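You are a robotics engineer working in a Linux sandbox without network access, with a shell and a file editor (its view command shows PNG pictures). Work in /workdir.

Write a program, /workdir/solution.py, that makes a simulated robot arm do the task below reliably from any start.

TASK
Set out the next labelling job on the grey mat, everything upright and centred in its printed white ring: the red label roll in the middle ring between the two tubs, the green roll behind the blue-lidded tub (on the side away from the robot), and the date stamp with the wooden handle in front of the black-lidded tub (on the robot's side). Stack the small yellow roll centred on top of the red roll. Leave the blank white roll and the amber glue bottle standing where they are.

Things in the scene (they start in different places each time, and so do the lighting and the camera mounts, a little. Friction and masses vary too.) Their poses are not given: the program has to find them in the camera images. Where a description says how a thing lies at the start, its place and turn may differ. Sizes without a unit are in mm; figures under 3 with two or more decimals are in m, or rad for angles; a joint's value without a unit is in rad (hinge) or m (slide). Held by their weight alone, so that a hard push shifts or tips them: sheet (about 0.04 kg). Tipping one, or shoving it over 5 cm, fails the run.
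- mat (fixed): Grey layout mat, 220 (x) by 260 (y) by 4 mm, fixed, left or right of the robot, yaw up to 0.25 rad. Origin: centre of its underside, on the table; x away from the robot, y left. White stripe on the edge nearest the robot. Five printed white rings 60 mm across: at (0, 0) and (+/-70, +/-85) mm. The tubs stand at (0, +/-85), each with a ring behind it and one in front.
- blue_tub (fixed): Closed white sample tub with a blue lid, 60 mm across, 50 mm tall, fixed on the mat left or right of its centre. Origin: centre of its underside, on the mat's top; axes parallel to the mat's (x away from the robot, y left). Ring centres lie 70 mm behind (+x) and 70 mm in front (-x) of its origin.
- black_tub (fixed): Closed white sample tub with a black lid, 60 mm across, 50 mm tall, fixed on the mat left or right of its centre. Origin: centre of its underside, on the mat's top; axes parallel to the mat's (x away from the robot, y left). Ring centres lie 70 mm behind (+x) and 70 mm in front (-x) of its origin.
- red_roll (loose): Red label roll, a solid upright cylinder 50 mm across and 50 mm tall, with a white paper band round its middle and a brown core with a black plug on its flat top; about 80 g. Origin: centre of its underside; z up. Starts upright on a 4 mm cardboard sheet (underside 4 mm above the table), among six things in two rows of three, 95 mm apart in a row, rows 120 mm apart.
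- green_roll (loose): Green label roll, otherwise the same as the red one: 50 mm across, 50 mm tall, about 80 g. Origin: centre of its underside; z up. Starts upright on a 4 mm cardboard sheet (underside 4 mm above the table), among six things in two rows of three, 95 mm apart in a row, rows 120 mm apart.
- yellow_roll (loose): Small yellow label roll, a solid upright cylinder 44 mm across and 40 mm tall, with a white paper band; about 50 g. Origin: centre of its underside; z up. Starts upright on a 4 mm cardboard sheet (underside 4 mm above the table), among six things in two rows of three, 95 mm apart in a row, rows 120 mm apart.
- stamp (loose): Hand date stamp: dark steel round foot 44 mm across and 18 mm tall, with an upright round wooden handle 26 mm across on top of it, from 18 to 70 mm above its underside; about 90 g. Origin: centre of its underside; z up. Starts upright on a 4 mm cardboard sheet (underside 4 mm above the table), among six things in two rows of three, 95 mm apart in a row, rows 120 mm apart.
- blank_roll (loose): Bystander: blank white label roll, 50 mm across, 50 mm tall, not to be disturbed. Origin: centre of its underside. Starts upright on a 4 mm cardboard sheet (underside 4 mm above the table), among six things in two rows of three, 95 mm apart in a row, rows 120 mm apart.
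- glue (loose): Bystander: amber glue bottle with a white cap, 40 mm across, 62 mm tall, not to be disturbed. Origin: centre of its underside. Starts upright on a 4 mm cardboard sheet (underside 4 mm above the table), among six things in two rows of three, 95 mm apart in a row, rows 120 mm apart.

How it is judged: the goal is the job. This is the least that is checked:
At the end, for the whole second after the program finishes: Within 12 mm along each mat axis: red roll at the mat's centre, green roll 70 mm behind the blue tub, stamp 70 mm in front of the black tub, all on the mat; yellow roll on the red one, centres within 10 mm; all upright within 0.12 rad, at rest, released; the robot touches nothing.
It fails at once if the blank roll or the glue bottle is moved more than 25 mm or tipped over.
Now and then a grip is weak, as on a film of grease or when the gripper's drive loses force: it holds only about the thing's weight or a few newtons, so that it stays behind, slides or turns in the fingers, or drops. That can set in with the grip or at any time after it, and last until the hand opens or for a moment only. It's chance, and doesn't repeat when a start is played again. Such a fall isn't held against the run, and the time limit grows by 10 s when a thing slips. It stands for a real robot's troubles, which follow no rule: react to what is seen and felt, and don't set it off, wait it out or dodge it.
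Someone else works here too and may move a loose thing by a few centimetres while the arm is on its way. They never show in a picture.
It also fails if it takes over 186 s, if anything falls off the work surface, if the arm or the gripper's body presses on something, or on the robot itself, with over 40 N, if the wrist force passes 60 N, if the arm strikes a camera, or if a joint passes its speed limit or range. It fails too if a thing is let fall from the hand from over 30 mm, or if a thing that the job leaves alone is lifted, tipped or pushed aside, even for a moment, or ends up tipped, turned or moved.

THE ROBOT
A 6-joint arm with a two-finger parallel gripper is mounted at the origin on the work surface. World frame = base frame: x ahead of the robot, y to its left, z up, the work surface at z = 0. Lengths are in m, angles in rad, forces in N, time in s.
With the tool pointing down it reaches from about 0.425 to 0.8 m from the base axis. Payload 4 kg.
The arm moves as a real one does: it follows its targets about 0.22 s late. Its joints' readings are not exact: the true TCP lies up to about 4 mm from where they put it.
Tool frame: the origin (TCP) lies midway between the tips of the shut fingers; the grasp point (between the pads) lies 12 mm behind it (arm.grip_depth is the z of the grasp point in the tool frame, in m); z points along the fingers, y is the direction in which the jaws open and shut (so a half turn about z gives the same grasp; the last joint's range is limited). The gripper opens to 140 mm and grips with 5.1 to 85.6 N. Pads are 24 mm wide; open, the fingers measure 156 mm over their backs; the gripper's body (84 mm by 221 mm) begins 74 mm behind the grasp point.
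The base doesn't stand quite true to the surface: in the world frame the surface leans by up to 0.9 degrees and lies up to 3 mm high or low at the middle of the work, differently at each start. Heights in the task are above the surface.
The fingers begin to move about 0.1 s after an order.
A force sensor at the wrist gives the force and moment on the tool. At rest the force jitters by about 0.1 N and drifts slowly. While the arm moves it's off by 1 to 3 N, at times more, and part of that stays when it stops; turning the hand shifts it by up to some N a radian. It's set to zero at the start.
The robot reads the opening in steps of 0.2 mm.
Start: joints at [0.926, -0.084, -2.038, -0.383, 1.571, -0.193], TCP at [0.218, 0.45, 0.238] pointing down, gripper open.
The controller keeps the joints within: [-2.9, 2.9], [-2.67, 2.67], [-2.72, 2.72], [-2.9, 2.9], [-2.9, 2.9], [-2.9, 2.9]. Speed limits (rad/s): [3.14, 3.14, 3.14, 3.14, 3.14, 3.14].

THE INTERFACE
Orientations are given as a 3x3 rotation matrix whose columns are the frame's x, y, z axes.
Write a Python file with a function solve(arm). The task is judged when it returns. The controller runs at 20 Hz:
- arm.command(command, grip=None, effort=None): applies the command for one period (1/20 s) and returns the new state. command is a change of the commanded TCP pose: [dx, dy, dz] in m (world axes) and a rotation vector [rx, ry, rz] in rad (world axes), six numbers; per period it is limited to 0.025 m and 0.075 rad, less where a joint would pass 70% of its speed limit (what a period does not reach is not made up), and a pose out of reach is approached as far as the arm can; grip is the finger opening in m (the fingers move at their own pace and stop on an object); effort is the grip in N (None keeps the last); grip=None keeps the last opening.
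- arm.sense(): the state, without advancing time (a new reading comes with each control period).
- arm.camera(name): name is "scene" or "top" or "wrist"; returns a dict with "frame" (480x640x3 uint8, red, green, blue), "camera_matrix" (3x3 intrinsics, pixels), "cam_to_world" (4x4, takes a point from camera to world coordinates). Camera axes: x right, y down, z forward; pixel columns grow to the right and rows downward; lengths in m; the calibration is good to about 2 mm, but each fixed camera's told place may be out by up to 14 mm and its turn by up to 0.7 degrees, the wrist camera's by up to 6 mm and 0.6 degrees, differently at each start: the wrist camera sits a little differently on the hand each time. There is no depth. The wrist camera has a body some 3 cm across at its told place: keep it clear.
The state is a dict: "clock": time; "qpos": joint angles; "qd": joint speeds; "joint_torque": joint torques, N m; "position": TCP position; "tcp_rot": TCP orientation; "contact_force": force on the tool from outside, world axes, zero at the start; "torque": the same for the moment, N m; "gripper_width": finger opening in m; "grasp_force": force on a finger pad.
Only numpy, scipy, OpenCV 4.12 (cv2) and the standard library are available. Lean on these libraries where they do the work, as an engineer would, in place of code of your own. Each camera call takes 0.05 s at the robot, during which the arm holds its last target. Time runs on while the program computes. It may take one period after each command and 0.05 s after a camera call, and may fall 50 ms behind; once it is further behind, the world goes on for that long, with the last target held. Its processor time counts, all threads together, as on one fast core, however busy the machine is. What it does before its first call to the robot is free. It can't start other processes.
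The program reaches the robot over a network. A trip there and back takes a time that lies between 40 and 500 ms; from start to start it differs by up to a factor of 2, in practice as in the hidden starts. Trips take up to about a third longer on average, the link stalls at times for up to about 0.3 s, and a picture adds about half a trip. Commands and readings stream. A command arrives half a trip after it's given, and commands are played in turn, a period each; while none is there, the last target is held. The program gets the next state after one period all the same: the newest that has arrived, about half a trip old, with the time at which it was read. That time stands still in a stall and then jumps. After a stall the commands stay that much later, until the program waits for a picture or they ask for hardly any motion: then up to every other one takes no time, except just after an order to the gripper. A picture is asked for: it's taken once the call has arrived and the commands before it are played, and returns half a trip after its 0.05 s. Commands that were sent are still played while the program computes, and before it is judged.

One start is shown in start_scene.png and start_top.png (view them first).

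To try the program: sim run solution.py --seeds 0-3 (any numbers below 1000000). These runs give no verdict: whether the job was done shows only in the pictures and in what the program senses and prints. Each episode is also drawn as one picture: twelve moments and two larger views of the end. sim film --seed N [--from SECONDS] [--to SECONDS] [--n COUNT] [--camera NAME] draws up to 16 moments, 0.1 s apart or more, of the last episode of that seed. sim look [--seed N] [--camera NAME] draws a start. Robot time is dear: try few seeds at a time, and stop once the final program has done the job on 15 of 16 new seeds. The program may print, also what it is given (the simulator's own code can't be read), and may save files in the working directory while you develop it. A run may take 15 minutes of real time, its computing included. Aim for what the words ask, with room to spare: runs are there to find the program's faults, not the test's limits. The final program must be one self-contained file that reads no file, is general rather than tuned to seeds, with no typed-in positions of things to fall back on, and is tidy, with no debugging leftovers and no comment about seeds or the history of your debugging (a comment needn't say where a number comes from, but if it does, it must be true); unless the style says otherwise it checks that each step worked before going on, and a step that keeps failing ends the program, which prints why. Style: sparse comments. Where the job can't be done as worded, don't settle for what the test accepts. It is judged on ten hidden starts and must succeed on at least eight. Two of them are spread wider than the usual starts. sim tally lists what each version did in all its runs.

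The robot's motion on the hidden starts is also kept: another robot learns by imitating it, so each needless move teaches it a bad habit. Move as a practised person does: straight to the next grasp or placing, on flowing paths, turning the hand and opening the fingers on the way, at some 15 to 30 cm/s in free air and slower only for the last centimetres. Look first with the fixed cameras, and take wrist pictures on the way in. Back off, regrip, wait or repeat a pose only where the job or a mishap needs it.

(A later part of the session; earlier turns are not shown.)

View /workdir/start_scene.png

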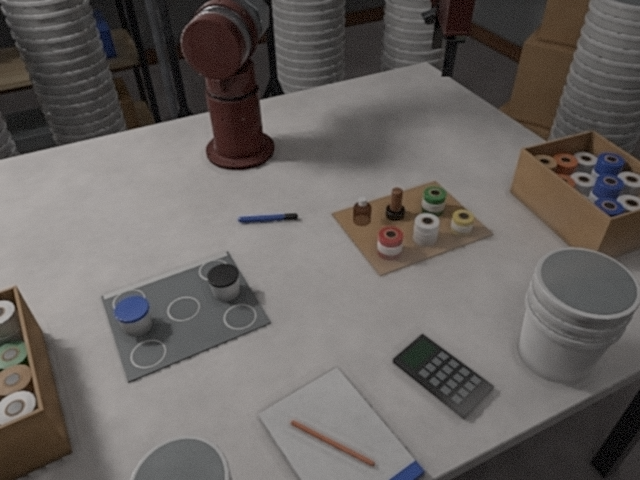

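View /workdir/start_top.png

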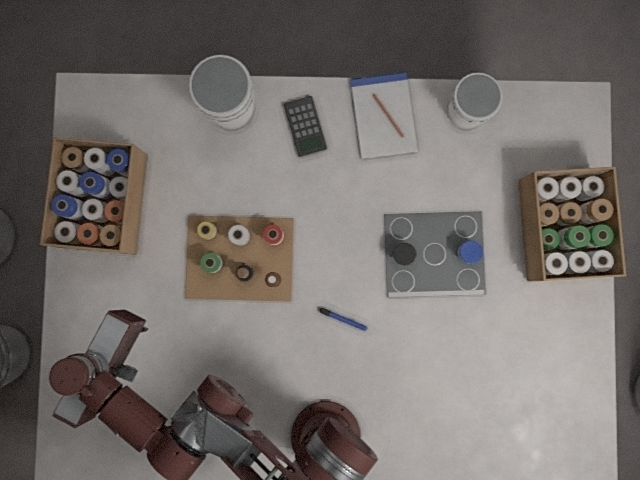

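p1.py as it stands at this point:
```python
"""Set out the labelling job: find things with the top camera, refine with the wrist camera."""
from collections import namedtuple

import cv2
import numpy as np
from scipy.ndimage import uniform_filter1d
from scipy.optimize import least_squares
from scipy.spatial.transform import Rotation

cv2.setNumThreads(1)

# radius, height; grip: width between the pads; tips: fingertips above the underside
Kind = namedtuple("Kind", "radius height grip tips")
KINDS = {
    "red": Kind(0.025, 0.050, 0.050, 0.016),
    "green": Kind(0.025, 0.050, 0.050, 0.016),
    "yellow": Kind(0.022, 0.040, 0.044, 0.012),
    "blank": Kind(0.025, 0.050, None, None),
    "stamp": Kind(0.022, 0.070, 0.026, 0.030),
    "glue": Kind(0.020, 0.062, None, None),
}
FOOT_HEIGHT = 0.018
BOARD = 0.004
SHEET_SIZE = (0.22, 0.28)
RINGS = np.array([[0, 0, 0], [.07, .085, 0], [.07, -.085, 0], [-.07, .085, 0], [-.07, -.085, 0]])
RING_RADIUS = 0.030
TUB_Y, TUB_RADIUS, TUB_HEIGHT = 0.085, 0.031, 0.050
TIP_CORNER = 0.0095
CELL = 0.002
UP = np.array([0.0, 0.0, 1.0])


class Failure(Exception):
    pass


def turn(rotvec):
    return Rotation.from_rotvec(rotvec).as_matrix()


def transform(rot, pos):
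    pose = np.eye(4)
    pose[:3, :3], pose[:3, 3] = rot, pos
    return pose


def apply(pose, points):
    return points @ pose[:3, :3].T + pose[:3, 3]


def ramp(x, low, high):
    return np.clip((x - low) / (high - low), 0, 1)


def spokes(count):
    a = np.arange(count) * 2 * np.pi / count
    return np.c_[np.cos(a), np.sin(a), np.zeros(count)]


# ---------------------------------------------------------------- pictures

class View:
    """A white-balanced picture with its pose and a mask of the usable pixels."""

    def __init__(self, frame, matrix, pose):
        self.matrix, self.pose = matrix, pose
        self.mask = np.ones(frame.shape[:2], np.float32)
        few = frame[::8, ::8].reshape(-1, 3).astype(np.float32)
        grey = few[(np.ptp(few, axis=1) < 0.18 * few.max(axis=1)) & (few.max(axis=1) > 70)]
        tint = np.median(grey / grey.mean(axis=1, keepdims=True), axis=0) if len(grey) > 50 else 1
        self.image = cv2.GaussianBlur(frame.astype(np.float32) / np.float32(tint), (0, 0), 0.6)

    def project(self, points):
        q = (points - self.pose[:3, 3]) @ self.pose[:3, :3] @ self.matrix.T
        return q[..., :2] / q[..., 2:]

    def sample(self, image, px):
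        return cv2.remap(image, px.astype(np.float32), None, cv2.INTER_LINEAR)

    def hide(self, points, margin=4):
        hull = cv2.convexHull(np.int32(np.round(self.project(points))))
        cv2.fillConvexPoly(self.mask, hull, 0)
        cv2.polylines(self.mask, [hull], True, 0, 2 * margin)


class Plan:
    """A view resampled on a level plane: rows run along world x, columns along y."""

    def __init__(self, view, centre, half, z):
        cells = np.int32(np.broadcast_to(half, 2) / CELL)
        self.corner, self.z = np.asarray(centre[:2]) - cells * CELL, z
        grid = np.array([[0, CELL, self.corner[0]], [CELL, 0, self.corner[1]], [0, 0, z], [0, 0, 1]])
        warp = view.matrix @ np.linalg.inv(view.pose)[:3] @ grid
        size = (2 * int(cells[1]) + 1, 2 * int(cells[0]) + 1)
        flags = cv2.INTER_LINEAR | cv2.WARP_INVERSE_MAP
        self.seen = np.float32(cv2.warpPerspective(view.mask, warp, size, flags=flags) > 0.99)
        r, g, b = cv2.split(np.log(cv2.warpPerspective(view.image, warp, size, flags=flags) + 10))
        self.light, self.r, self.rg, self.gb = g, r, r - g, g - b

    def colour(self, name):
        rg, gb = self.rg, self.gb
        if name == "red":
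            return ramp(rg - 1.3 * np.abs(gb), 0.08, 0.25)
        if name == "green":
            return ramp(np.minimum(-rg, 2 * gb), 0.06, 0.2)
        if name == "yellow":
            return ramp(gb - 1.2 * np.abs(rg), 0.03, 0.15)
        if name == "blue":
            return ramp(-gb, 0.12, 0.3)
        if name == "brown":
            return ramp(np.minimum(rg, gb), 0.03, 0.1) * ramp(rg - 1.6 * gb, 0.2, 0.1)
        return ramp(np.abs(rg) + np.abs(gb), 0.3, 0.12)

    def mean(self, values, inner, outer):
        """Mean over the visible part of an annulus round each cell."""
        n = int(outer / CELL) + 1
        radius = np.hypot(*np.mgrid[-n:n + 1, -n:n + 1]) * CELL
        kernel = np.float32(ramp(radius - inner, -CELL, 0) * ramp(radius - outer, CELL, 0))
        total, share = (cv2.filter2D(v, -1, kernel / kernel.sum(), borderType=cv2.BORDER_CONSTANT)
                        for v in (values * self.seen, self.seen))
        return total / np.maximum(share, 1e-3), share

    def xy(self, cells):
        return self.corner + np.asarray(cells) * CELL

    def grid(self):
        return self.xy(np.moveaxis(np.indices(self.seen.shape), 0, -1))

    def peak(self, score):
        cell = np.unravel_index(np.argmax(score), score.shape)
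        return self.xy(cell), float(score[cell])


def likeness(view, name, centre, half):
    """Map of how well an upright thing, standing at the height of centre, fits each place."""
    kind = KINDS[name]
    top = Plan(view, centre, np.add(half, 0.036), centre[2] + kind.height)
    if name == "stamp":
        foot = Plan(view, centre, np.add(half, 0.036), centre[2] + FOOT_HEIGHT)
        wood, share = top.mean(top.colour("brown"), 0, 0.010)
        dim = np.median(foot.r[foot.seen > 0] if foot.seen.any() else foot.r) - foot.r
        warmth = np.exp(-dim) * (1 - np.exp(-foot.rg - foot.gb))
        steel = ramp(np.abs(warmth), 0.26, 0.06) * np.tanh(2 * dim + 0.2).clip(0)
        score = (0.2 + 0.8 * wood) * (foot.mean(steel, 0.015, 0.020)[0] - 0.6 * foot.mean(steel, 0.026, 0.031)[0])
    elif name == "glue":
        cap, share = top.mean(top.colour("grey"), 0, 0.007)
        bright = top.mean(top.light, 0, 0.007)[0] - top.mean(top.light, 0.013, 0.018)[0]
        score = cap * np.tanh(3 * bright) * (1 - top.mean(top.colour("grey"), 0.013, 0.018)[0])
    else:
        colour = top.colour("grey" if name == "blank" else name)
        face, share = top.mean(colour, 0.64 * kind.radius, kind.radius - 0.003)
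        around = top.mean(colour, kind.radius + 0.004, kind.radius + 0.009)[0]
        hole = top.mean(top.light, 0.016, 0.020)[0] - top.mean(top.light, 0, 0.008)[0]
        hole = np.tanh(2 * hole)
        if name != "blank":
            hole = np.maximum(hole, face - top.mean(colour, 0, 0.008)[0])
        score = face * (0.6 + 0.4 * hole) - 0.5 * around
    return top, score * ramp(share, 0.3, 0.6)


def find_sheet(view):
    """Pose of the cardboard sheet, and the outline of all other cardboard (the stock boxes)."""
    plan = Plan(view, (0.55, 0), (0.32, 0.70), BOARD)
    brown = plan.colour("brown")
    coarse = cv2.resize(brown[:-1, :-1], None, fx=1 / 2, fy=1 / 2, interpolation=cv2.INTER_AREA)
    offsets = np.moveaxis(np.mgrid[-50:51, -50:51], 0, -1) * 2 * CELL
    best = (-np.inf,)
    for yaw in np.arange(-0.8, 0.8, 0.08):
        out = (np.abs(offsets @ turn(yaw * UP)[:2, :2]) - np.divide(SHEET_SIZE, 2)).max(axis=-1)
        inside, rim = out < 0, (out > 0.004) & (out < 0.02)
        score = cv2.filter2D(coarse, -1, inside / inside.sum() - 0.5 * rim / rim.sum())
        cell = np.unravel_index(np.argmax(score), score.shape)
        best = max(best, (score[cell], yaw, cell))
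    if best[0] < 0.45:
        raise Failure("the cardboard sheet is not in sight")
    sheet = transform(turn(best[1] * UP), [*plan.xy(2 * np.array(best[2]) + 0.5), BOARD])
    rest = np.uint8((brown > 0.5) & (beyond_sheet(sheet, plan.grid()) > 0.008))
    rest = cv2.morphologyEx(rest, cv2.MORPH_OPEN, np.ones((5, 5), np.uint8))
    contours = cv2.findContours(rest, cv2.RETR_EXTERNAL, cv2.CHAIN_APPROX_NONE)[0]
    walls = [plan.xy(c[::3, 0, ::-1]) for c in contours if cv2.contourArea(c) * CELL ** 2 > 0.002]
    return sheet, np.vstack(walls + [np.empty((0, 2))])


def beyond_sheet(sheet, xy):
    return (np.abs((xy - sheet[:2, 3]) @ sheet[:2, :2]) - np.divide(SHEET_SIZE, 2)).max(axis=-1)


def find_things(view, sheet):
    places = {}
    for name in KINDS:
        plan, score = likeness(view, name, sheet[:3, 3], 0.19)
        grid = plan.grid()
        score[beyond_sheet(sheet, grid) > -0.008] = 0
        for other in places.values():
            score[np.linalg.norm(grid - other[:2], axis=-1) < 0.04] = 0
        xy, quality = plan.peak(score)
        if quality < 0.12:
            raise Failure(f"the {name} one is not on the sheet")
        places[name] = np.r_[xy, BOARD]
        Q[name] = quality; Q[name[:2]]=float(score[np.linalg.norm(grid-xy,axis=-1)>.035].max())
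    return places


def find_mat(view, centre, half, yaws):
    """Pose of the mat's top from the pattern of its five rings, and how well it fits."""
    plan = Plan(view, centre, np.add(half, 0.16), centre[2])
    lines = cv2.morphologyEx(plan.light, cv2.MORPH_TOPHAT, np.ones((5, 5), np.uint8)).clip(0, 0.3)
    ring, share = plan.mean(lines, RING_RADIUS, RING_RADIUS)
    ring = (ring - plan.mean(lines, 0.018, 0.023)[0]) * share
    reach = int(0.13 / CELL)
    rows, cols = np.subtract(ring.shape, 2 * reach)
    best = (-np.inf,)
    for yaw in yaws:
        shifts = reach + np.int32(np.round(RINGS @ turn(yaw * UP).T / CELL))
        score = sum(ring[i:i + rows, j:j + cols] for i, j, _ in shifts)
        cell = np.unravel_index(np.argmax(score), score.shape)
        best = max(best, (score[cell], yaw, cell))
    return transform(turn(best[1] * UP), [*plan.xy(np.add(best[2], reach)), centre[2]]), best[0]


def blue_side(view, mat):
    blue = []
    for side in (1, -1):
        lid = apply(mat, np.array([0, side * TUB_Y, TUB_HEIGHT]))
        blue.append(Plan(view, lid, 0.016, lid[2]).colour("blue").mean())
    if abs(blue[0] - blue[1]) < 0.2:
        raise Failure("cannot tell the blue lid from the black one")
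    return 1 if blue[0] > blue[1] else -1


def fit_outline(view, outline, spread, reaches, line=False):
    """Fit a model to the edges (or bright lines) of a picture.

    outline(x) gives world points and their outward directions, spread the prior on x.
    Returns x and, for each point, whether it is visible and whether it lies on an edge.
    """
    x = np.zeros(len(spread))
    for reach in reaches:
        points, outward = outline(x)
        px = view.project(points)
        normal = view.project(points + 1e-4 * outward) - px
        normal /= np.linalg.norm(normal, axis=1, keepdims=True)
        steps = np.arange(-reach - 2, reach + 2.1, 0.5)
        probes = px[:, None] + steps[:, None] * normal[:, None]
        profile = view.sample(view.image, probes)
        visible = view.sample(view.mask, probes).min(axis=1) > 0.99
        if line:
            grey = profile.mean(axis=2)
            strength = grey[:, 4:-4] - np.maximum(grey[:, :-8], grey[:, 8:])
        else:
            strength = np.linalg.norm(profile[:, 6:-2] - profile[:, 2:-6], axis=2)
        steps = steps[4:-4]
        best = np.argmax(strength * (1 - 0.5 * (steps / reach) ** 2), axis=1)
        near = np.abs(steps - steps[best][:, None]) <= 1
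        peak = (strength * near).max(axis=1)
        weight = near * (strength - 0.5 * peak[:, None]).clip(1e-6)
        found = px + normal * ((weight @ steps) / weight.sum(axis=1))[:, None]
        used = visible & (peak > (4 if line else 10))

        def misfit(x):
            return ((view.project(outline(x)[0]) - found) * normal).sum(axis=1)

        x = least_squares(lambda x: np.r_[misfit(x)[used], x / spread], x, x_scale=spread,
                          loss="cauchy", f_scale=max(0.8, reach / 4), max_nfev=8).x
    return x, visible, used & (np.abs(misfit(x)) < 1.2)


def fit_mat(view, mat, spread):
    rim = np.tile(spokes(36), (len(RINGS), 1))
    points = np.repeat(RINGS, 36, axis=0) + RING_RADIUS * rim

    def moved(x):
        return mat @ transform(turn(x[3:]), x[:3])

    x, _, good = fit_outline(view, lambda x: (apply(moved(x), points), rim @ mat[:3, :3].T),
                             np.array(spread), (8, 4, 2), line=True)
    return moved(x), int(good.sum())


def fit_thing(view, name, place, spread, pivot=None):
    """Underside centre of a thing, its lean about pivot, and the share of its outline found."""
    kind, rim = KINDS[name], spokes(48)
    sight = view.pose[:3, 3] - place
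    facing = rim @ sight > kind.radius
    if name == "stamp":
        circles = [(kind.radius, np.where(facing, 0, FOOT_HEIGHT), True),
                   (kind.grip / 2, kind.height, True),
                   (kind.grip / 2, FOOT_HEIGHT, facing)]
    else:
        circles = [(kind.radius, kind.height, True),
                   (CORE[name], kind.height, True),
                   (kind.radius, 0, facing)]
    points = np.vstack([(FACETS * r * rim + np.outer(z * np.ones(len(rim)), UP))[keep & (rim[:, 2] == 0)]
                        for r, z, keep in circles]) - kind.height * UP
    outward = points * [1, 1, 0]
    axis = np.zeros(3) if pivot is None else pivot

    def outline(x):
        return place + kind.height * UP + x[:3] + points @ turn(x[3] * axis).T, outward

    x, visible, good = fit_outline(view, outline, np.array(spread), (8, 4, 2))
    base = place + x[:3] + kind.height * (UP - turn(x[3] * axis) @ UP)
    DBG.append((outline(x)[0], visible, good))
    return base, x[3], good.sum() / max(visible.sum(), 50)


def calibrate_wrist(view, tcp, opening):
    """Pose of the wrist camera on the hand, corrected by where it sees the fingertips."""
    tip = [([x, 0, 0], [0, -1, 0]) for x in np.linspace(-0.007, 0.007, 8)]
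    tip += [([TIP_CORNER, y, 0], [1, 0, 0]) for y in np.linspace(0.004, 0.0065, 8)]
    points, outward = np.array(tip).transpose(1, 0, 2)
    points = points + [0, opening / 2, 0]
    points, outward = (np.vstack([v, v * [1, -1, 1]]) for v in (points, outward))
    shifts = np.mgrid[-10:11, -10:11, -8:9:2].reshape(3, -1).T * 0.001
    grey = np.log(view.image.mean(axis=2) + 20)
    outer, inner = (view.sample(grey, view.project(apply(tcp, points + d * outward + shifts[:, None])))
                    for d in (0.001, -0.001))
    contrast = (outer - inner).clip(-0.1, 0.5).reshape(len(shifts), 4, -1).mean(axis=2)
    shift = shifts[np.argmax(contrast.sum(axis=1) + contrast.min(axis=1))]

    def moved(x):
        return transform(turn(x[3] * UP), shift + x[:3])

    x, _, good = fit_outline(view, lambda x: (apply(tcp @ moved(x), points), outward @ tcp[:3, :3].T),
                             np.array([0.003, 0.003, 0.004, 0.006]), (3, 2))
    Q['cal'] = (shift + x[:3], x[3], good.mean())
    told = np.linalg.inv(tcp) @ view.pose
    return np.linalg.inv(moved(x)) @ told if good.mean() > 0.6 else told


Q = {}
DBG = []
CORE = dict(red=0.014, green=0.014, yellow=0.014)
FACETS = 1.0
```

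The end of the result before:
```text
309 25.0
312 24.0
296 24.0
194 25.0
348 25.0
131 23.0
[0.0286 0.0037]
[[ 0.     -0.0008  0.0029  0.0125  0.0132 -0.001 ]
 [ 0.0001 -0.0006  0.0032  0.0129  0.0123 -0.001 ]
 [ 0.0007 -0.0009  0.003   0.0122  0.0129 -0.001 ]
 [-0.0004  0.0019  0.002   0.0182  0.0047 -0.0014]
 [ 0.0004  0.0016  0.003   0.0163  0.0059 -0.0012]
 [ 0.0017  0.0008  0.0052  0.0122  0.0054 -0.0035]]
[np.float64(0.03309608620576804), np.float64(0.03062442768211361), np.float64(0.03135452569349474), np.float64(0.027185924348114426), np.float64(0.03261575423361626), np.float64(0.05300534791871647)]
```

```bash
cd /workdir; sed -i 's/^RING_RADIUS = .*/RING_RADIUS = 0.0286/' p1.py; cat > t4.py <<'E'
from p1 import *
import p1,pickle
np.set_printoptions(precision=4,suppress=True,linewidth=200)
log,pics=pickle.load(open('d/ex0.pkl','rb'))
c,s=pics[1][1:3];T=transform(s['tcp_rot'],s['position'])
told=np.linalg.inv(T)@c['cam_to_world'];M=calibrate_wrist(View(c['frame'],c['camera_matrix'],c['cam_to_world']),T,.1404)
W=[(c,s) for n,c,s,*_ in pics[2:] if n=='wrist'][-3:]
V=[View(c['frame'],c['camera_matrix'],c['cam_to_world']@np.linalg.inv(told)@M) for c,s in W]
rim=spokes(90)
for k,p,vs,rr in [('red',[.424,-.114],V,(.025,.014,.0105)),('green',[.435,-.278],V[1:],(.025,.014,.0105)),('yellow',[.422,-.191],V[1:],(.022,.014,.0105)),('stamp',[.535,-.267],V[1:2],(.013,))]:
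  for z in (0,.003):
   for v in vs:
    b,_,_=fit_thing(v,k,np.r_[p,z],[.004,.004,1e-6,1]);b=b+UP*KINDS[k].height;o=[]
    for r in rr:
        x,_,g=fit_outline(v,lambda x:(b+[x[0],x[1],0]+(r+x[2])*rim,rim),np.array([.003]*3),(3,2,2));o.append(np.r_[(b[:2]+x[:2])*1000,(r+x[2])*1000,g.mean()].round(1))
    print(k,z,*o)
cv2.imwrite('d/a.png',cv2.resize(W[2][0]['frame'][100:290,150:620,::-1],None,fx=4,fy=4,interpolation=cv2.INTER_CUBIC))
E
python3 t4.py
```

View /workdir/d/a.png

```text
red 0 [ 421.9 -116.3   24.5    0.9] [ 422.  -116.4   13.4    1. ] [ 422.1 -116.7   10.7    1. ]
red 0 [ 422.  -112.6   25.     0.9] [ 422.1 -112.    13.5    1. ] [ 422.2 -112.2   11.     1. ]
red 0 [ 423.4 -115.    25.     0.9] [ 423.3 -114.9   13.6    1. ] [ 423.4 -115.1   10.8    1. ]
red 0.003 [ 422.3 -114.8   24.2    0.8] [ 422.4 -115.    13.3    1. ] [ 422.5 -115.2   10.5    1. ]
red 0.003 [ 423.1 -114.1   24.7    0.9] [ 423.2 -113.5   13.4    1. ] [ 423.3 -113.7   10.9    1. ]
red 0.003 [ 423.8 -115.7   24.7    1. ] [ 423.7 -115.5   13.5    1. ] [ 423.8 -115.8   10.6    1. ]
green 0 [ 434.  -278.9   24.6    0.8] [ 433.8 -278.9   13.4    1. ] [ 434.  -279.2   10.5    1. ]
green 0 [ 434.4 -279.7   24.5    0.9] [ 434.2 -280.1   13.3    1. ] [ 434.3 -280.3   10.5    1. ]
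green 0.003 [ 435.  -278.5   24.3    0.8] [ 434.8 -278.5   13.2    1. ] [ 435.  -278.9   10.4    1. ]
green 0.003 [ 434.6 -278.2   24.2    0.9] [ 434.5 -278.6   13.1    1. ] [ 434.5 -278.8   10.4    1. ]
yellow 0 [ 420.5 -189.7   21.7    0.8] [ 420.3 -190.1   13.7    1. ] [ 420.1 -190.    10.6    1. ]
yellow 0 [ 421.1 -191.5   21.7    0.9] [ 421.  -192.1   13.6    1. ] [ 421.  -192.2   10.5    1. ]
yellow 0.003 [ 421.6 -190.3   21.5    0.8] [ 421.4 -190.8   13.6    1. ] [ 421.2 -190.6   10.5    1. ]
yellow 0.003 [ 421.5 -191.1   21.5    0.9] [ 421.4 -191.8   13.4    1. ] [ 421.3 -191.8   10.4    1. ]
stamp 0 [ 534.6 -265.8   12.7    0.8]
stamp 0.003 [ 534.5 -265.5   12.6    0.8]
```

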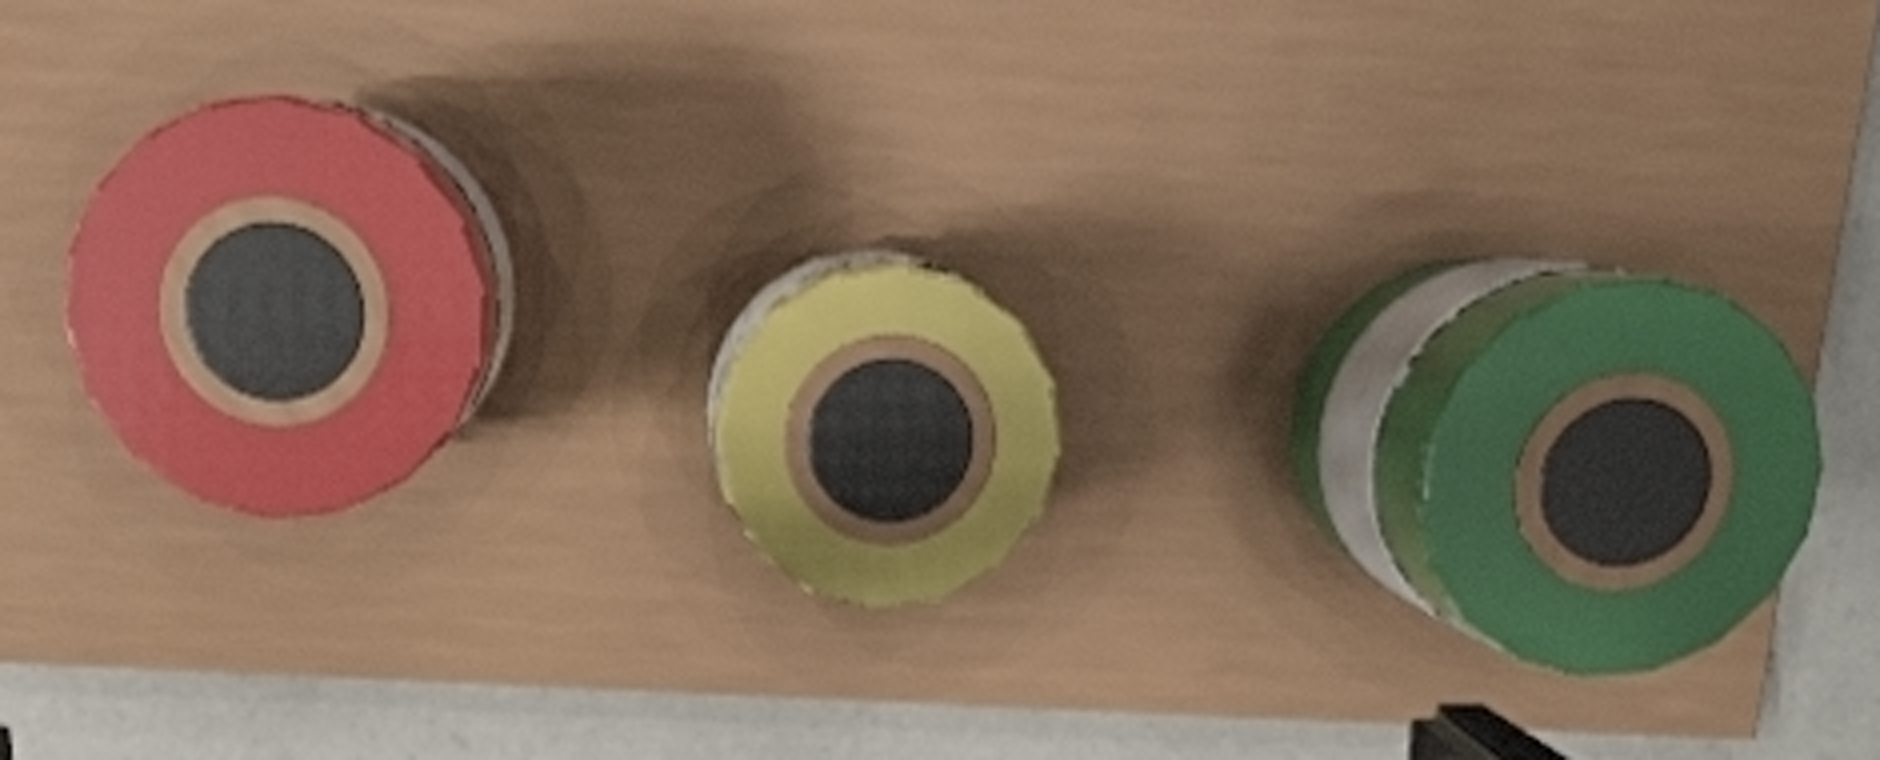

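```bash
cd /workdir; python3 - <<'E'
s=open('p1.py').read()
s=s[:s.index('\n\nQ = {}')]
s=s.replace('''        Q[name] = quality; Q[name[:2]]=float(score[np.linalg.norm(grid-xy,axis=-1)>.035].max())\n''','')
s=s.replace("    Q['cal'] = (shift + x[:3], x[3], good.mean())\n",'').replace("    DBG.append((outline(x)[0], visible, good))\n",'')
s=s.replace('''    "stamp": Kind(0.022, 0.070, 0.026, 0.030),
    "glue": Kind(0.020, 0.062, None, None),
''','''    "glue": Kind(0.020, 0.062, None, None),
    "stamp": Kind(0.022, 0.070, 0.026, 0.030),
''')
a=s.index('    if name == "stamp":\n        circles');b=s.index('    outward = points * [1, 1, 0]')
s=s[:a]+'''    every, radius = np.ones(len(rim), bool), FACETS * kind.radius
    if name == "stamp":
        arcs = [(radius, 0, facing), (radius, FOOT_HEIGHT, ~facing),
                (FACETS * kind.grip / 2, kind.height, every), (FACETS * kind.grip / 2, FOOT_HEIGHT, facing)]
    else:
        arcs = [(radius, 0, facing)] + [(r, kind.height, every) for r in (radius, CORE_RADIUS, PLUG_RADIUS)]
    points = np.vstack([r * rim[part] + (z - kind.height) * UP for r, z, part in arcs])
'''+s[b:]
s=s.replace('np.array(spread), (8, 4, 2))\n    base','np.array(spread), (6, 3, 2))\n    base')
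s=s.replace('FOOT_HEIGHT = 0.018\n','FOOT_HEIGHT, CORE_RADIUS, PLUG_RADIUS = 0.018, 0.0134, 0.0105\nFACETS = 0.988  # round things look slightly smaller than their stated size\n')
s=s.replace('''CELL = 0.002
''','''CELL = 0.002
START = np.array([0.218, 0.450, 0.238])
NEAR_REACH, FAR_REACH = 0.425, 0.8
PERIOD, SPEED, ACCELERATION = 0.05, 0.28, 0.7
LEVER = 0.24  # metres of path that a radian of turn counts for
EFFORT = 15.0
HOVER, HEADROOM = 0.115, 0.022
TOLERANCE = 0.007
TRIES = 5
''')
s+='''

def locate(view, name, near, half, heights=(0,), pivot=None):
    """Underside centre and lean of a standing thing within half of near, or None."""
    best = (0.55, None)
    for dz in heights:
        plan, score = likeness(view, name, near + dz * UP, half)
        score[np.abs(plan.grid() - near[:2]).max(axis=-1) > half] = 0
        xy, quality = plan.peak(score)
        if quality < 0.2:
            continue
        guess = np.r_[xy, near[2] + dz]
        if KINDS[name].grip is None:
            return (guess, 0) if quality > 0.7 else None
        base, lean, share = fit_thing(view, name, guess, [0.004, 0.004, 0.005, 0.05], pivot)
        if share > best[0] and abs(base[2] - guess[2]) < 0.018:
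            best = (share, (base, lean))
        if best[0] > 0.8:
            break
    return best[1]


def hull_of(name, base):
    rim = KINDS[name].radius * spokes(16) + base
    if name == "stamp":
        return np.vstack([rim, rim + FOOT_HEIGHT * UP, 0.014 * spokes(16) + base + KINDS[name].height * UP])
    return np.vstack([rim, rim + KINDS[name].height * UP])


# ---------------------------------------------------------------- motion

def pointing(yaw, pitch=0.0):
    """Tool down with its x axis at yaw, then pitched about the jaw axis."""
    return turn(yaw * UP) @ np.diag([1.0, -1.0, -1.0]) @ turn([0, pitch, 0])


def route(start, end):
    """Points of the straight line between two poses, bowed out where it passes near the base."""
    line = np.linspace(start, end, 25)
    radius = np.hypot(line[:, 0], line[:, 1])
    line[:, :2] *= np.maximum(1, min(NEAR_REACH, radius[0], radius[-1]) / radius)[:, None]
    return line


def trajectory(waypoints, landing):
    """One pose per period along the waypoints, with rounded corners and eased speed."""
    scale = np.array([1, 1, 1, LEVER, LEVER])
    points = np.vstack(waypoints) * scale
    along = np.r_[0, np.cumsum(np.linalg.norm(np.diff(points, axis=0), axis=1))]
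    if along[-1] < 5e-4:
        return points[-1:] / scale
    count = max(int(along[-1] / 0.001), 8)
    path = np.array([np.interp(np.linspace(0, along[-1], count), along, c) for c in points.T]).T
    pad = min(36, count // 3)
    padded = np.pad(path, ((pad, pad), (0, 0)), "reflect", reflect_type="odd")
    path = uniform_filter1d(padded, 2 * pad + 1, axis=0)[pad:-pad]
    steps = np.linalg.norm(np.diff(path, axis=0), axis=1) + 1e-9
    along = np.r_[0, np.cumsum(steps)]
    bend = np.linalg.norm(np.gradient(np.gradient(path, along, axis=0), along, axis=0), axis=1)
    limit = np.minimum(SPEED, np.sqrt(ACCELERATION / (bend + 1e-6)))
    if landing:
        limit = np.minimum(limit, 0.025 + 3.0 * (along[-1] - along))
    limit[[0, -1]] = 0
    speed = np.sqrt((limit ** 2 + 2 * ACCELERATION * np.abs(along[:, None] - along)).min(axis=1))
    clock = np.r_[0, np.cumsum(2 * steps / (speed[1:] + speed[:-1]))]
    ticks = np.linspace(0, clock[-1], int(clock[-1] / PERIOD) + 2)[1:]
    return np.array([np.interp(ticks, clock, c) for c in path.T]).T / scale


class Hand:
    """The arm's commanded pose (x, y, z, yaw, pitch), its gripper and its wrist camera."""

    def __init__(self, arm):
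        self.arm, self.state = arm, arm.sense()
        rot = self.state["tcp_rot"]
        # The arm sags at first, so its target is the stated start rather than the reading.
        sagging = np.linalg.norm(self.state["position"] - START) < 0.02
        self.pose = np.r_[START if sagging else self.state["position"], np.arctan2(rot[1, 0], rot[0, 0]), 0]
        self.held_width, self.last_held = None, None
        shot, tcp = arm.camera("wrist"), transform(rot, self.state["position"])
        self.told = np.linalg.inv(tcp) @ shot["cam_to_world"]
        self.mount = calibrate_wrist(View(shot), tcp, self.width)

    @property
    def width(self):
        return self.state["gripper_width"]

    @property
    def lost(self):
        return self.held_width is not None and self.width < self.held_width - 0.008

    def step(self, pose=None, opening=None):
        pose = self.pose if pose is None else pose
        spin = Rotation.from_matrix(pointing(*pose[3:]) @ pointing(*self.pose[3:]).T).as_rotvec()
        self.state = self.arm.command(np.r_[pose[:3] - self.pose[:3], spin], grip=opening, effort=EFFORT)
        self.pose = np.array(pose)
        if self.held_width is not None and self.width > self.held_width - 0.001:
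            self.last_held = self.state["position"].copy()

    def follow(self, waypoints, opening=None, open_above=-np.inf, landing=False, stop=None):
        """Move through the waypoints; brake and return False if the load is lost or stop() holds."""
        poses = trajectory([self.pose] + waypoints, landing)
        for i, pose in enumerate(poses):
            self.step(pose, opening if pose[2] >= open_above else None)
            if stop and stop():
                return False
            if self.lost:
                for ahead in np.cumsum(np.linspace(1, 0, 7)[1:-1]):
                    self.step(np.array([np.interp(i + ahead, np.arange(len(poses)), c) for c in poses.T]))
                return False
        return True

    def wait(self, done, seconds, opening=None):
        for _ in range(int(seconds / PERIOD)):
            self.step(opening=opening)
            if done():
                return True
        return False

    def look(self):
        """A wrist picture with the gripper masked, and the tool's pose when it was taken."""
        shot = self.arm.camera("wrist")
        self.state = self.arm.sense()
        tcp = shot["cam_to_world"] @ np.linalg.inv(self.told)
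        view = View(shot, tcp @ self.mount)
        for side in (1, -1):
            def at(x, y, z):
                return apply(tcp, np.array([[x, side * (self.width / 2 + y), z]]))

            finger = [at(k * x, j * y, z) for x, y, z in ((0.0105, 0.008, 0), (0.014, 0.013, -0.075))
                      for k in (1, -1) for j in (0, 1)]
            view.hide(np.vstack(finger), margin=3)
            view.hide(np.vstack([at(x, y, -0.075) for x in (0.014, -0.03) for y in (0, 0.06)]))
        view.mask[int(view.project(apply(tcp, np.array([0.0115, 0, -0.085])))[1]):] = 0
        return view, tcp

    def push(self):
        return self.state["contact_force"][2]

    def grip(self, width):
        """Close on a thing of this width; False if it is not between the pads."""
        self.wait(lambda: False, 2 * PERIOD)
        self.wait(lambda: self.state["grasp_force"] > 0.5 * EFFORT or self.width < width - 0.008, 1.8, 0.0)
        if abs(self.width - width) > 0.005:
            return False
        self.held_width, self.last_held = min(width, self.width), self.state["position"].copy()
        return True

    def release(self, opening):
        width, self.held_width = self.width, None
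        if not self.wait(lambda: self.width > min(width + 0.002, opening - 0.002), 2.5, opening):
            raise Failure("the gripper does not open")

    def lower(self, waypoints):
        """Bring the load down to the last waypoint, and on slowly until it is felt to stand."""
        floor, pushes = waypoints[-1][2], [self.push()]

        def touching():
            high = self.state["position"][2] > floor + 0.008
            if high and self.push() < np.median(pushes) + 5:
                pushes.append(self.push())
            return self.push() > np.median(pushes[-8:]) + (5 if high else 2.5)

        self.follow(waypoints, landing=True, stop=touching)
        for _ in range(int(4 / PERIOD)):
            height = self.state["position"][2]
            if self.lost or touching() or height < floor - 0.0045:
                break
            target = max(self.pose[2] - 0.0005, height - 0.002, floor - 0.005)
            self.step(np.r_[self.pose[:2], min(target, self.pose[2]), self.pose[3:]])
        return touching()


# ---------------------------------------------------------------- the job

def gap_to_box(offsets, yaws, centre, half):
    """Distance of points from a rectangle in the hand, mirrored to both jaws, for each yaw."""
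    c, s = np.cos(yaws)[:, None], np.sin(yaws)[:, None]
    x = np.abs(c * offsets[:, 0] + s * offsets[:, 1]) - half[0]
    y = np.abs(np.abs(c * offsets[:, 1] - s * offsets[:, 0]) - centre) - half[1]
    return np.hypot(x.clip(0), y.clip(0)) + np.minimum(np.maximum(x, y), 0)


class Job:
    ORDER = ("red", "green", "stamp", "yellow")

    def __init__(self, arm):
        self.arm, self.hand = arm, Hand(arm)
        top = View(arm.camera("top"))
        self.sheet, self.walls = find_sheet(top)
        self.things = find_things(top, self.sheet)
        self.mat, quality = find_mat(top, np.array([0.55, 0, BOARD]), (0.2, 0.42), np.arange(-0.6, 0.6, 0.025))
        if quality < 0.2:
            raise Failure("the mat is not in sight")
        self.blue = blue_side(top, self.mat)
        self.shift, self.mat_fitted = None, False
        self.homes = {}

    def goal(self, name):
        spot = {"red": [0, 0, 0], "yellow": [0, 0, KINDS["red"].height],
                "green": [0.07, self.blue * TUB_Y, 0], "stamp": [-0.07, -self.blue * TUB_Y, 0]}[name]
        return apply(self.mat, np.array(spot))

    def in_place(self, name):
        off = (self.things[name] - self.goal(name)) @ self.mat[:3, :3]
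        if name == "yellow":
            return (np.abs(off) < [0.010, 0.010, 0.02]).all() and self.stacked(TOLERANCE)
        return (np.abs(off) < [TOLERANCE, TOLERANCE, 0.02]).all()

    def stacked(self, within):
        off = self.things["yellow"] - self.things["red"]
        return np.hypot(*off[:2]) < within and off[2] > 0.03

    def obstacles(self, name):
        """Rows of x, y, radius, top for everything that stands about, other than name."""
        rows = [[*p[:2], KINDS[n].radius, p[2] + KINDS[n].height] for n, p in self.things.items() if n != name]
        lids = apply(self.mat, np.array([[0, TUB_Y, TUB_HEIGHT], [0, -TUB_Y, TUB_HEIGHT]]))
        return np.array(rows + [[x, y, TUB_RADIUS, z] for x, y, z in lids])

    def choose_jaws(self, name, base, slacks, bias=0.25):
        """Yaw and opening that keep the fingers and the body clear with the least turning."""
        kind, things = KINDS[name], self.obstacles(name)
        tips = base[2] + kind.tips
        things = things[things[:, 3] > tips - 0.004]
        yaws = np.r_[self.hand.pose[3], np.arctan2(base[1], base[0]) + np.arange(-2.1, 2.1, 0.03)]
        tall = things[things[:, 3] > tips + 0.068]
        body = np.hstack([gap_to_box(self.walls - base[:2], yaws, 0, (0.042, 0.111)) - 0.006,
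                          gap_to_box(tall[:, :2] - base[:2], yaws, 0, (0.042, 0.111)) - tall[:, 2]])
        body = body.min(axis=1, initial=1) + max(0, tips - 0.05)
        radial = yaws - np.arctan2(base[1], base[0])
        reach = np.hypot(*base[:2]) + 0.111 * np.abs(np.sin(radial)) + 0.042 * np.abs(np.cos(radial))
        effort = (0.4 * np.abs(yaws - self.hand.pose[3]) + 20 * (reach - FAR_REACH).clip(0)
                  + bias * np.abs(yaws - np.arctan2(self.mat[1, 0], self.mat[0, 0])))
        options = []
        for slack in slacks:
            fingers = gap_to_box(things[:, :2] - base[:2], yaws, kind.grip / 2 + slack + 0.006, (0.013, 0.006))
            fingers = (fingers - things[:, 2]).min(axis=1, initial=1)
            cost = effort + 60 * (slacks[0] - slack)
            for gap in (fingers, body):
                cost = cost + ((0.018 - gap).clip(0) / 0.007) ** 2
            i = np.argmin(cost)
            options.append((cost[i], yaws[i], kind.grip + 2 * slack, fingers[i], body[i]))
        _, yaw, opening, fingers, body = min(options)
        return yaw, opening, fingers

    def travel(self, name, end, hang, opening=None):
        """Rise clear, then cross to end; hang is how far the load reaches below the fingertips."""
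        start, things = self.hand.pose, self.obstacles(name if hang else None)
        line = route(start, end)
        passing = np.linalg.norm(line[:, None, :2] - things[:, :2], axis=2) < things[:, 2] + 0.075
        safe = np.where(passing, things[:, 3], 0.02).max(axis=1) + HEADROOM + hang
        end = np.r_[end[:2], max(end[2], safe[-1]), end[3:]]
        share = np.linspace(0, 1, len(line))
        line = route(np.r_[start[:2], max(start[2], safe[share <= 0.5].max()), start[3:]], end)
        line[:-1, 2] = np.maximum(line[:-1, 2], np.maximum.accumulate(safe[::-1])[::-1][:-1])
        return self.hand.follow([line], opening, open_above=min(line[0, 2], end[2]) - 0.015)

    def survey(self, view, skip=()):
        """Update the things that are in plain view."""
        for name in KINDS:
            if name not in skip and not (name == "red" and self.stacked(0.03)):
                found = locate(view, name, self.things[name], 0.06, strict=True)
                if found:
                    self.things[name] = found[0]

    def register(self, shift):
        """Correct all that the top camera saw by its offset from the wrist camera."""
        self.shift = shift
        self.things = {name: place + shift for name, place in self.things.items()}
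        self.walls = self.walls + shift[:2]
        self.sheet[:3, 3] += shift
        self.mat[:3, 3] += shift

    def spot(self, name):
        view, _ = self.hand.look()
        place = self.things[name]
        ground = self.mat[2, 3] - place[2]
        found = locate(view, name, place, 0.1, (0, ground) if ground < -0.03 else (0,))
        if self.shift is None:
            seen = {n: locate(view, n, p, 0.04, strict=True) for n, p in self.things.items() if n != name}
            shifts = [f[0] - self.things[n] for n, f in {**seen, name: found}.items() if f]
            if shifts:
                self.register(np.median(shifts, axis=0) * [1, 1, 0] + (shifts[-1][2] * UP if found else 0))
        self.survey(view, skip=(name,))
        if found:
            self.things[name] = found[0]
        return found is not None

    def approach(self, name, height):
        place = self.things[name]
        yaw, opening, _ = self.choose_jaws(name, place, (0.012, 0.007))
        self.travel(name, np.r_[place + height * UP, yaw, 0], 0, opening)
        return self.spot(name)

    def find(self, name):
        if self.approach(name, HOVER):
            return
        if self.approach(name, 2 * HOVER) and self.approach(name, HOVER):
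            return
        raise Failure(f"the {name} one cannot be found standing")

    def pick(self, name):
        kind, base = KINDS[name], self.things[name]
        yaw, opening, room = self.choose_jaws(name, base, (0.012, 0.009, 0.006), bias=0)
        if room < 0.002:
            raise Failure(f"there is no room for the fingers round the {name} one")
        things = self.obstacles(None)
        near = np.linalg.norm(things[:, :2] - base[:2], axis=1) < 0.12
        above = np.r_[base[:2], min(self.hand.pose[2], things[near, 3].max() + HEADROOM), yaw, 0]
        self.hand.follow([above, np.r_[base + kind.tips * UP, yaw, 0]], opening, landing=True)
        self.homes.setdefault(name, base)
        if self.hand.grip(kind.grip):
            return True
        print(f"missed the {name} one")
        self.hand.release(opening)
        return False

    def check_load(self, name, view, tcp):
        """Offset from the fingertips to the load's underside in the tool frame, or None."""
        expected = apply(tcp, KINDS[name].tips * UP)
        found = locate(view, name, expected, 0.02, (0, -0.010, -0.020), pivot=tcp[:3, 1])
        base = found[0] if found else expected
        view.hide(hull_of(name, base))
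        return (base - tcp[:3, 3]) @ tcp[:3, :3], found[1] if found else 0

    def check_mat(self, view):
        if self.mat_fitted:
            guess, spread = self.mat, [0.003, 0.003, 0.001, 0.002, 0.002, 0.003]
        else:
            yaw = np.arctan2(self.mat[1, 0], self.mat[0, 0])
            guess = find_mat(view, self.mat[:3, 3], 0.04, yaw + np.array([-0.025, 0, 0.025]))[0]
            spread = [0.005, 0.005, 0.008, 0.012, 0.012, 0.03]
        mat, support = fit_mat(view, guess, spread)
        if support >= 30:
            self.mat, self.mat_fitted = mat, True

    def place(self, name, target=None):
        """Carry the held thing to its goal (or to target) and stand it there."""
        kind, hand = KINDS[name], self.hand
        stacking = name == "yellow" and target is None
        base = self.goal(name) if target is None else target
        yaw, opening, _ = self.choose_jaws(name, base, (0.008, 0.005))
        # The held roll would hide the red one from straight above.
        back = pointing(yaw)[:, 0] * (0.04 if stacking else 0)
        end = np.r_[base - back + (kind.tips + 0.03) * UP, yaw, 0]
        if not self.travel(name, end, kind.tips):
            return self.note_loss(name)
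        view, tcp = hand.look()
        if hand.lost:
            return self.note_loss(name)
        offset, lean = self.check_load(name, view, tcp)
        self.check_mat(view)
        if not self.mat_fitted:
            raise Failure("the wrist camera does not find the mat's rings")
        self.survey(view, skip=(name,))
        if stacking and not self.in_place("red"):
            print("the red roll has to be set right first")
            return self.place(name, self.homes[name])
        if target is None:
            base = self.goal(name)
        if stacking:
            base[:2] = self.things["red"][:2]
        yaw, opening, _ = self.choose_jaws(name, base, (0.008, 0.005), bias=0)
        down = np.r_[base - pointing(yaw) @ offset, yaw, 0]
        above = np.r_[down[:2], max(hand.pose[2] - 0.012, down[2] + 0.012), down[3:]]
        felt = hand.lower([above, down])
        if hand.lost:
            return self.note_loss(name)
        hand.release(opening)
        self.things[name] = base

    def note_loss(self, name):
        print(f"the {name} one slipped from the fingers")
        self.things[name] = np.r_[self.hand.last_held[:2], self.mat[2, 3]]
        self.hand.held_width = None

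    def inspect(self):
        """Withdraw upwards and return the things that are not seen in place."""
        yaw = self.hand.pose[3]
        self.travel(None, np.r_[self.mat[:3, 3] - 0.045 * pointing(yaw)[:, 0] + 0.22 * UP, yaw, 0], 0)
        view, _ = self.hand.look()
        self.check_mat(view)
        wrong = []
        for name in ("green", "stamp", "yellow"):
            found = locate(view, name, self.things[name], 0.06)
            if found:
                self.things[name] = found[0]
            if not (found and self.in_place(name)):
                wrong.append(name)
        return wrong

    def run(self):
        tries, doubtful = dict.fromkeys(self.ORDER, 0), []
        while True:
            todo = [name for name in self.ORDER if name in doubtful or not self.in_place(name)]
            if not todo:
                doubtful = self.inspect()
                if not doubtful:
                    return
                continue
            name = "yellow" if todo[0] == "red" and self.stacked(0.03) else todo[0]
            doubtful = [other for other in doubtful if other != name]
            tries[name] += 1
            if tries[name] > TRIES:
                raise Failure(f"the {name} one is still not in place after {TRIES} tries")
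            self.find(name)
            if not self.in_place(name) and self.pick(name):
                self.place(name)


def solve(arm):
    try:
        Job(arm).run()
        print("the job is set out")
    except Failure as reason:
        print(f"stopped: {reason}")
'''
s=s.replace('''    def __init__(self, frame, matrix, pose):
        self.matrix, self.pose = matrix, pose
''','''    def __init__(self, shot, pose=None):
        frame, self.matrix = shot["frame"], shot["camera_matrix"]
        self.pose = shot["cam_to_world"] if pose is None else pose
''')
s=s.replace('heights=(0,), pivot=None):','heights=(0,), pivot=None, strict=False):').replace('best = (0.55, None)','best = (0.7 if strict else 0.55, None)').replace('if quality < 0.2:\n            continue','if quality < (0.4 if strict else 0.2):\n            continue')
open('solution.py','w').write(s)
E
cat > rec.py <<'E'


import pickle, time
_solve=solve
def solve(arm):
    np.set_printoptions(precision=4,suppress=True,linewidth=200)
    R=dict(log=[],pics=[],ev=[])
    class A:
        grip_depth=arm.grip_depth
        def sense(s): return arm.sense()
        def command(s,c,grip=None,effort=None):
            st=arm.command(c,grip=grip,effort=effort);R['log'].append((np.array(c),grip,st));return st
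        def camera(s,n):
            c=arm.camera(n);R['pics'].append((n,c,arm.sense(),len(R['log'])));return c
    def wrap(o,n,f=lambda a,r:r):
        g=o[n] if isinstance(o,dict) else getattr(o,n)
        def h(*a,**k):
            r=g(*a,**k);m=f(a,r)
            if m is not None: print('%.1f'%arm.sense()['clock'],n,m)
            return r
        if isinstance(o,dict): o[n]=h
        else: setattr(o,n,h)
    G=globals()
    if VERBOSE:
        wrap(G,'fit_thing',lambda a,r:(a[1],r[0],round(float(r[1]),3),round(float(r[2]),2)))
        wrap(G,'fit_mat',lambda a,r:(r[0][:3,3],r[1]))
        wrap(Job,'choose_jaws',lambda a,r:(a[1],np.array(r)))
    wrap(Job,'register',lambda a,r:a[1])
    wrap(Job,'check_load',lambda a,r:(a[1],r))
    wrap(Hand,'lower',lambda a,r:(bool(r),'dz %.1f'%(1000*(a[0].state['position'][2]-a[1][-1][2])),a[0].state['contact_force']))
    wrap(Job,'inspect',lambda a,r:(r,{n:((a[0].things[n]-a[0].goal(n))*1000).round(1) for n in Job.ORDER}))
    _sp=Job.spot
    def sp(s,n,*a,**k):
        b={m:p.copy() for m,p in s.things.items()};r=_sp(s,n,*a,**k)
        print('%.1f'%arm.sense()['clock'],'spot',n,r,{m:((s.things[m]-b[m])*1000).round() for m in b if np.linalg.norm(s.things[m]-b[m])>.006});return r
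    Job.spot=sp
    try: _solve(A())
    finally:
        f='d/r_%d.pkl'%(time.time()*1000%1e9);print(f);pickle.dump(R,open(f,'wb'))
E
mk(){ (cat solution.py; echo "VERBOSE=$1"; cat rec.py) > dev.py; }; mk 1; sim run dev.py --seeds 0
```

```text
seed 0: ran (53.92 s, 0.62 s of it while the program computed)
  peaks (forces smoothed over 0.04 s; joint_speed as a share of its limit): {'wrist_N': 9.38, 'joint_speed': 0.3}
  printed:
    1.5 choose_jaws ('red', array([1.1191, 0.074 , 0.0345]))
    4.9 fit_thing ('red', array([ 0.4237, -0.119 , -0.0001]), 0.0, 0.9)
    4.9 fit_thing ('yellow', array([ 0.4217, -0.1914, -0.0062]), 0.0, 0.39)
    4.9 register [-0.01   -0.002  -0.0041]
    4.9 fit_thing ('yellow', array([ 0.4216, -0.1923, -0.0078]), 0.0, 0.4)
    4.9 spot red True {'red': array([-9., -4., -4.]), 'green': array([-10.,  -2.,  -4.]), 'yellow': array([-10.,  -2.,  -4.]), 'blank': array([-8., -6., -4.]), 'glue': array([-10.,  -2.,  -4.]), 'stamp': array([-10.,  -2.,  -4.])}
    4.9 choose_jaws ('red', array([1.1191, 0.074 , 0.0332]))
    6.8 choose_jaws ('red', array([1.1191, 0.066 , 0.0402]))
    9.6 fit_thing ('red', array([0.4584, 0.212 , 0.0736]), -0.004, 0.89)
    9.6 check_load ('red', (array([0.0014, 0.0008, 0.0139]), np.float64(-0.00417549916766356)))
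    9.6 fit_mat (array([0.4577, 0.2283, 0.0066]), 93)
    9.6 choose_jaws ('red', array([1.1191, 0.066 , 0.0398]))
    12.4 lower (True, 'dz -0.6', array([-0.6796,  0.2426,  1.9053]))
    13.1 choose_jaws ('green', array([1.1191, 0.074 , 0.032 ]))
    16.3 fit_thing ('green', array([ 0.4356, -0.2825, -0.0011]), 0.0, 0.9)
    16.3 fit_thing ('yellow', array([ 0.4228, -0.1934,  0.0021]), 0.0, 0.97)
    16.4 fit_thing ('stamp', array([ 0.5391, -0.272 , -0.0067]), 0.0, 0.63)
    16.4 spot green True {}
    16.4 choose_jaws ('green', array([1.1191, 0.074 , 0.031 ]))
    18.3 choose_jaws ('green', array([0.2586, 0.066 , 0.0178]))
    22.1 fit_thing ('green', array([0.5416, 0.2763, 0.0813]), -0.001, 0.9)
    22.1 check_load ('green', (array([0.0013, 0.0007, 0.0139]), np.float64(-0.0013509746994990774)))
    22.1 fit_mat (array([0.4559, 0.231 , 0.0067]), 37)
    22.1 choose_jaws ('green', array([0.2586, 0.066 , 0.0178]))
    24.6 lower (True, 'dz 0.4', array([ 0.1532, -0.5907,  1.7103]))
    25.1 choose_jaws ('stamp', array([0.2586, 0.05  , 0.0267]))
    28.8 fit_thing ('stamp', array([ 0.5341, -0.2679, -0.0058]), 0.0, 0.73)
    28.8 spot stamp True {}
    28.8 choose_jaws ('stamp', array([0.2586, 0.05  , 0.0301]))
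    30.8 choose_jaws ('stamp', array([0.2586, 0.042 , 0.0188]))
    34.0 fit_thing ('stamp', array([0.3768, 0.1434, 0.0757]), 0.027, 0.66)
    34.0 fit_thing ('stamp', array([0.3765, 0.1438, 0.0751]), 0.025, 0.67)
    34.0 fit_thing ('stamp', array([0.3734, 0.1441, 0.0597]), -0.022, 0.36)
    34.0 check_load ('stamp', (array([-0.0017,  0.0001,  0.0354]), np.float64(0.02533735509129553)))
    34.0 fit_mat (array([0.4567, 0.2302, 0.0068]), 84)
    34.0 fit_thing ('red', array([0.4576, 0.2314, 0.0051]), 0.0, 0.89)
    34.0 choose_jaws ('stamp', array([0.2586, 0.042 , 0.0187]))
    38.8 lower (False, 'dz -4.5', array([ 1.2193, -0.6594, -0.765 ]))
    39.3 choose_jaws ('yellow', array([0.2586, 0.068 , 0.0903]))
    42.1 fit_thing ('yellow', array([ 0.4207, -0.1918,  0.0012]), 0.0, 0.91)
    42.1 spot yellow True {}
    42.1 choose_jaws ('yellow', array([0.2586, 0.068 , 0.0879]))
    44.0 choose_jaws ('yellow', array([0.2586, 0.06  , 0.0666]))
    47.1 fit_thing ('yellow', array([0.4191, 0.1977, 0.0997]), -0.004, 0.91)
    47.1 check_load ('yellow', (array([0.0002, 0.0007, 0.0119]), np.float64(-0.003885305069435362)))
    47.1 fit_mat (array([0.4563, 0.2304, 0.0067]), 99)
    47.1 fit_thing ('red', array([0.457 , 0.231 , 0.0058]), 0.0, 0.96)
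    47.1 choose_jaws ('yellow', array([0.2586, 0.06  , 0.0666]))
    50.1 lower (True, 'dz -0.8', array([ 0.6936, -0.6403,  2.0265]))
    52.4 fit_mat (array([0.4554, 0.2312, 0.0065]), 132)
    52.4 fit_thing ('green', array([0.5436, 0.3007, 0.0044]), 0.0, 0.9)
    52.4 fit_thing ('stamp', array([0.3706, 0.1663, 0.0002]), 0.0, 0.66)
    52.4 fit_thing ('yellow', array([0.4577, 0.2323, 0.0547]), 0.0, 0.98)
    52.4 inspect ([], {'red': array([ 1.5, -0.2, -0.7]), 'green': array([ 1.5,  1.5, -1.9]), 'stamp': array([ 1.7,  3.2, -6.6]), 'yellow': array([ 1.6,  1.7, -1.9])})
    the job is set out
    d/r_218004345.pkl
seed 0 drawn, picture: /workdir/pics/film_4_0.png
1 run
```

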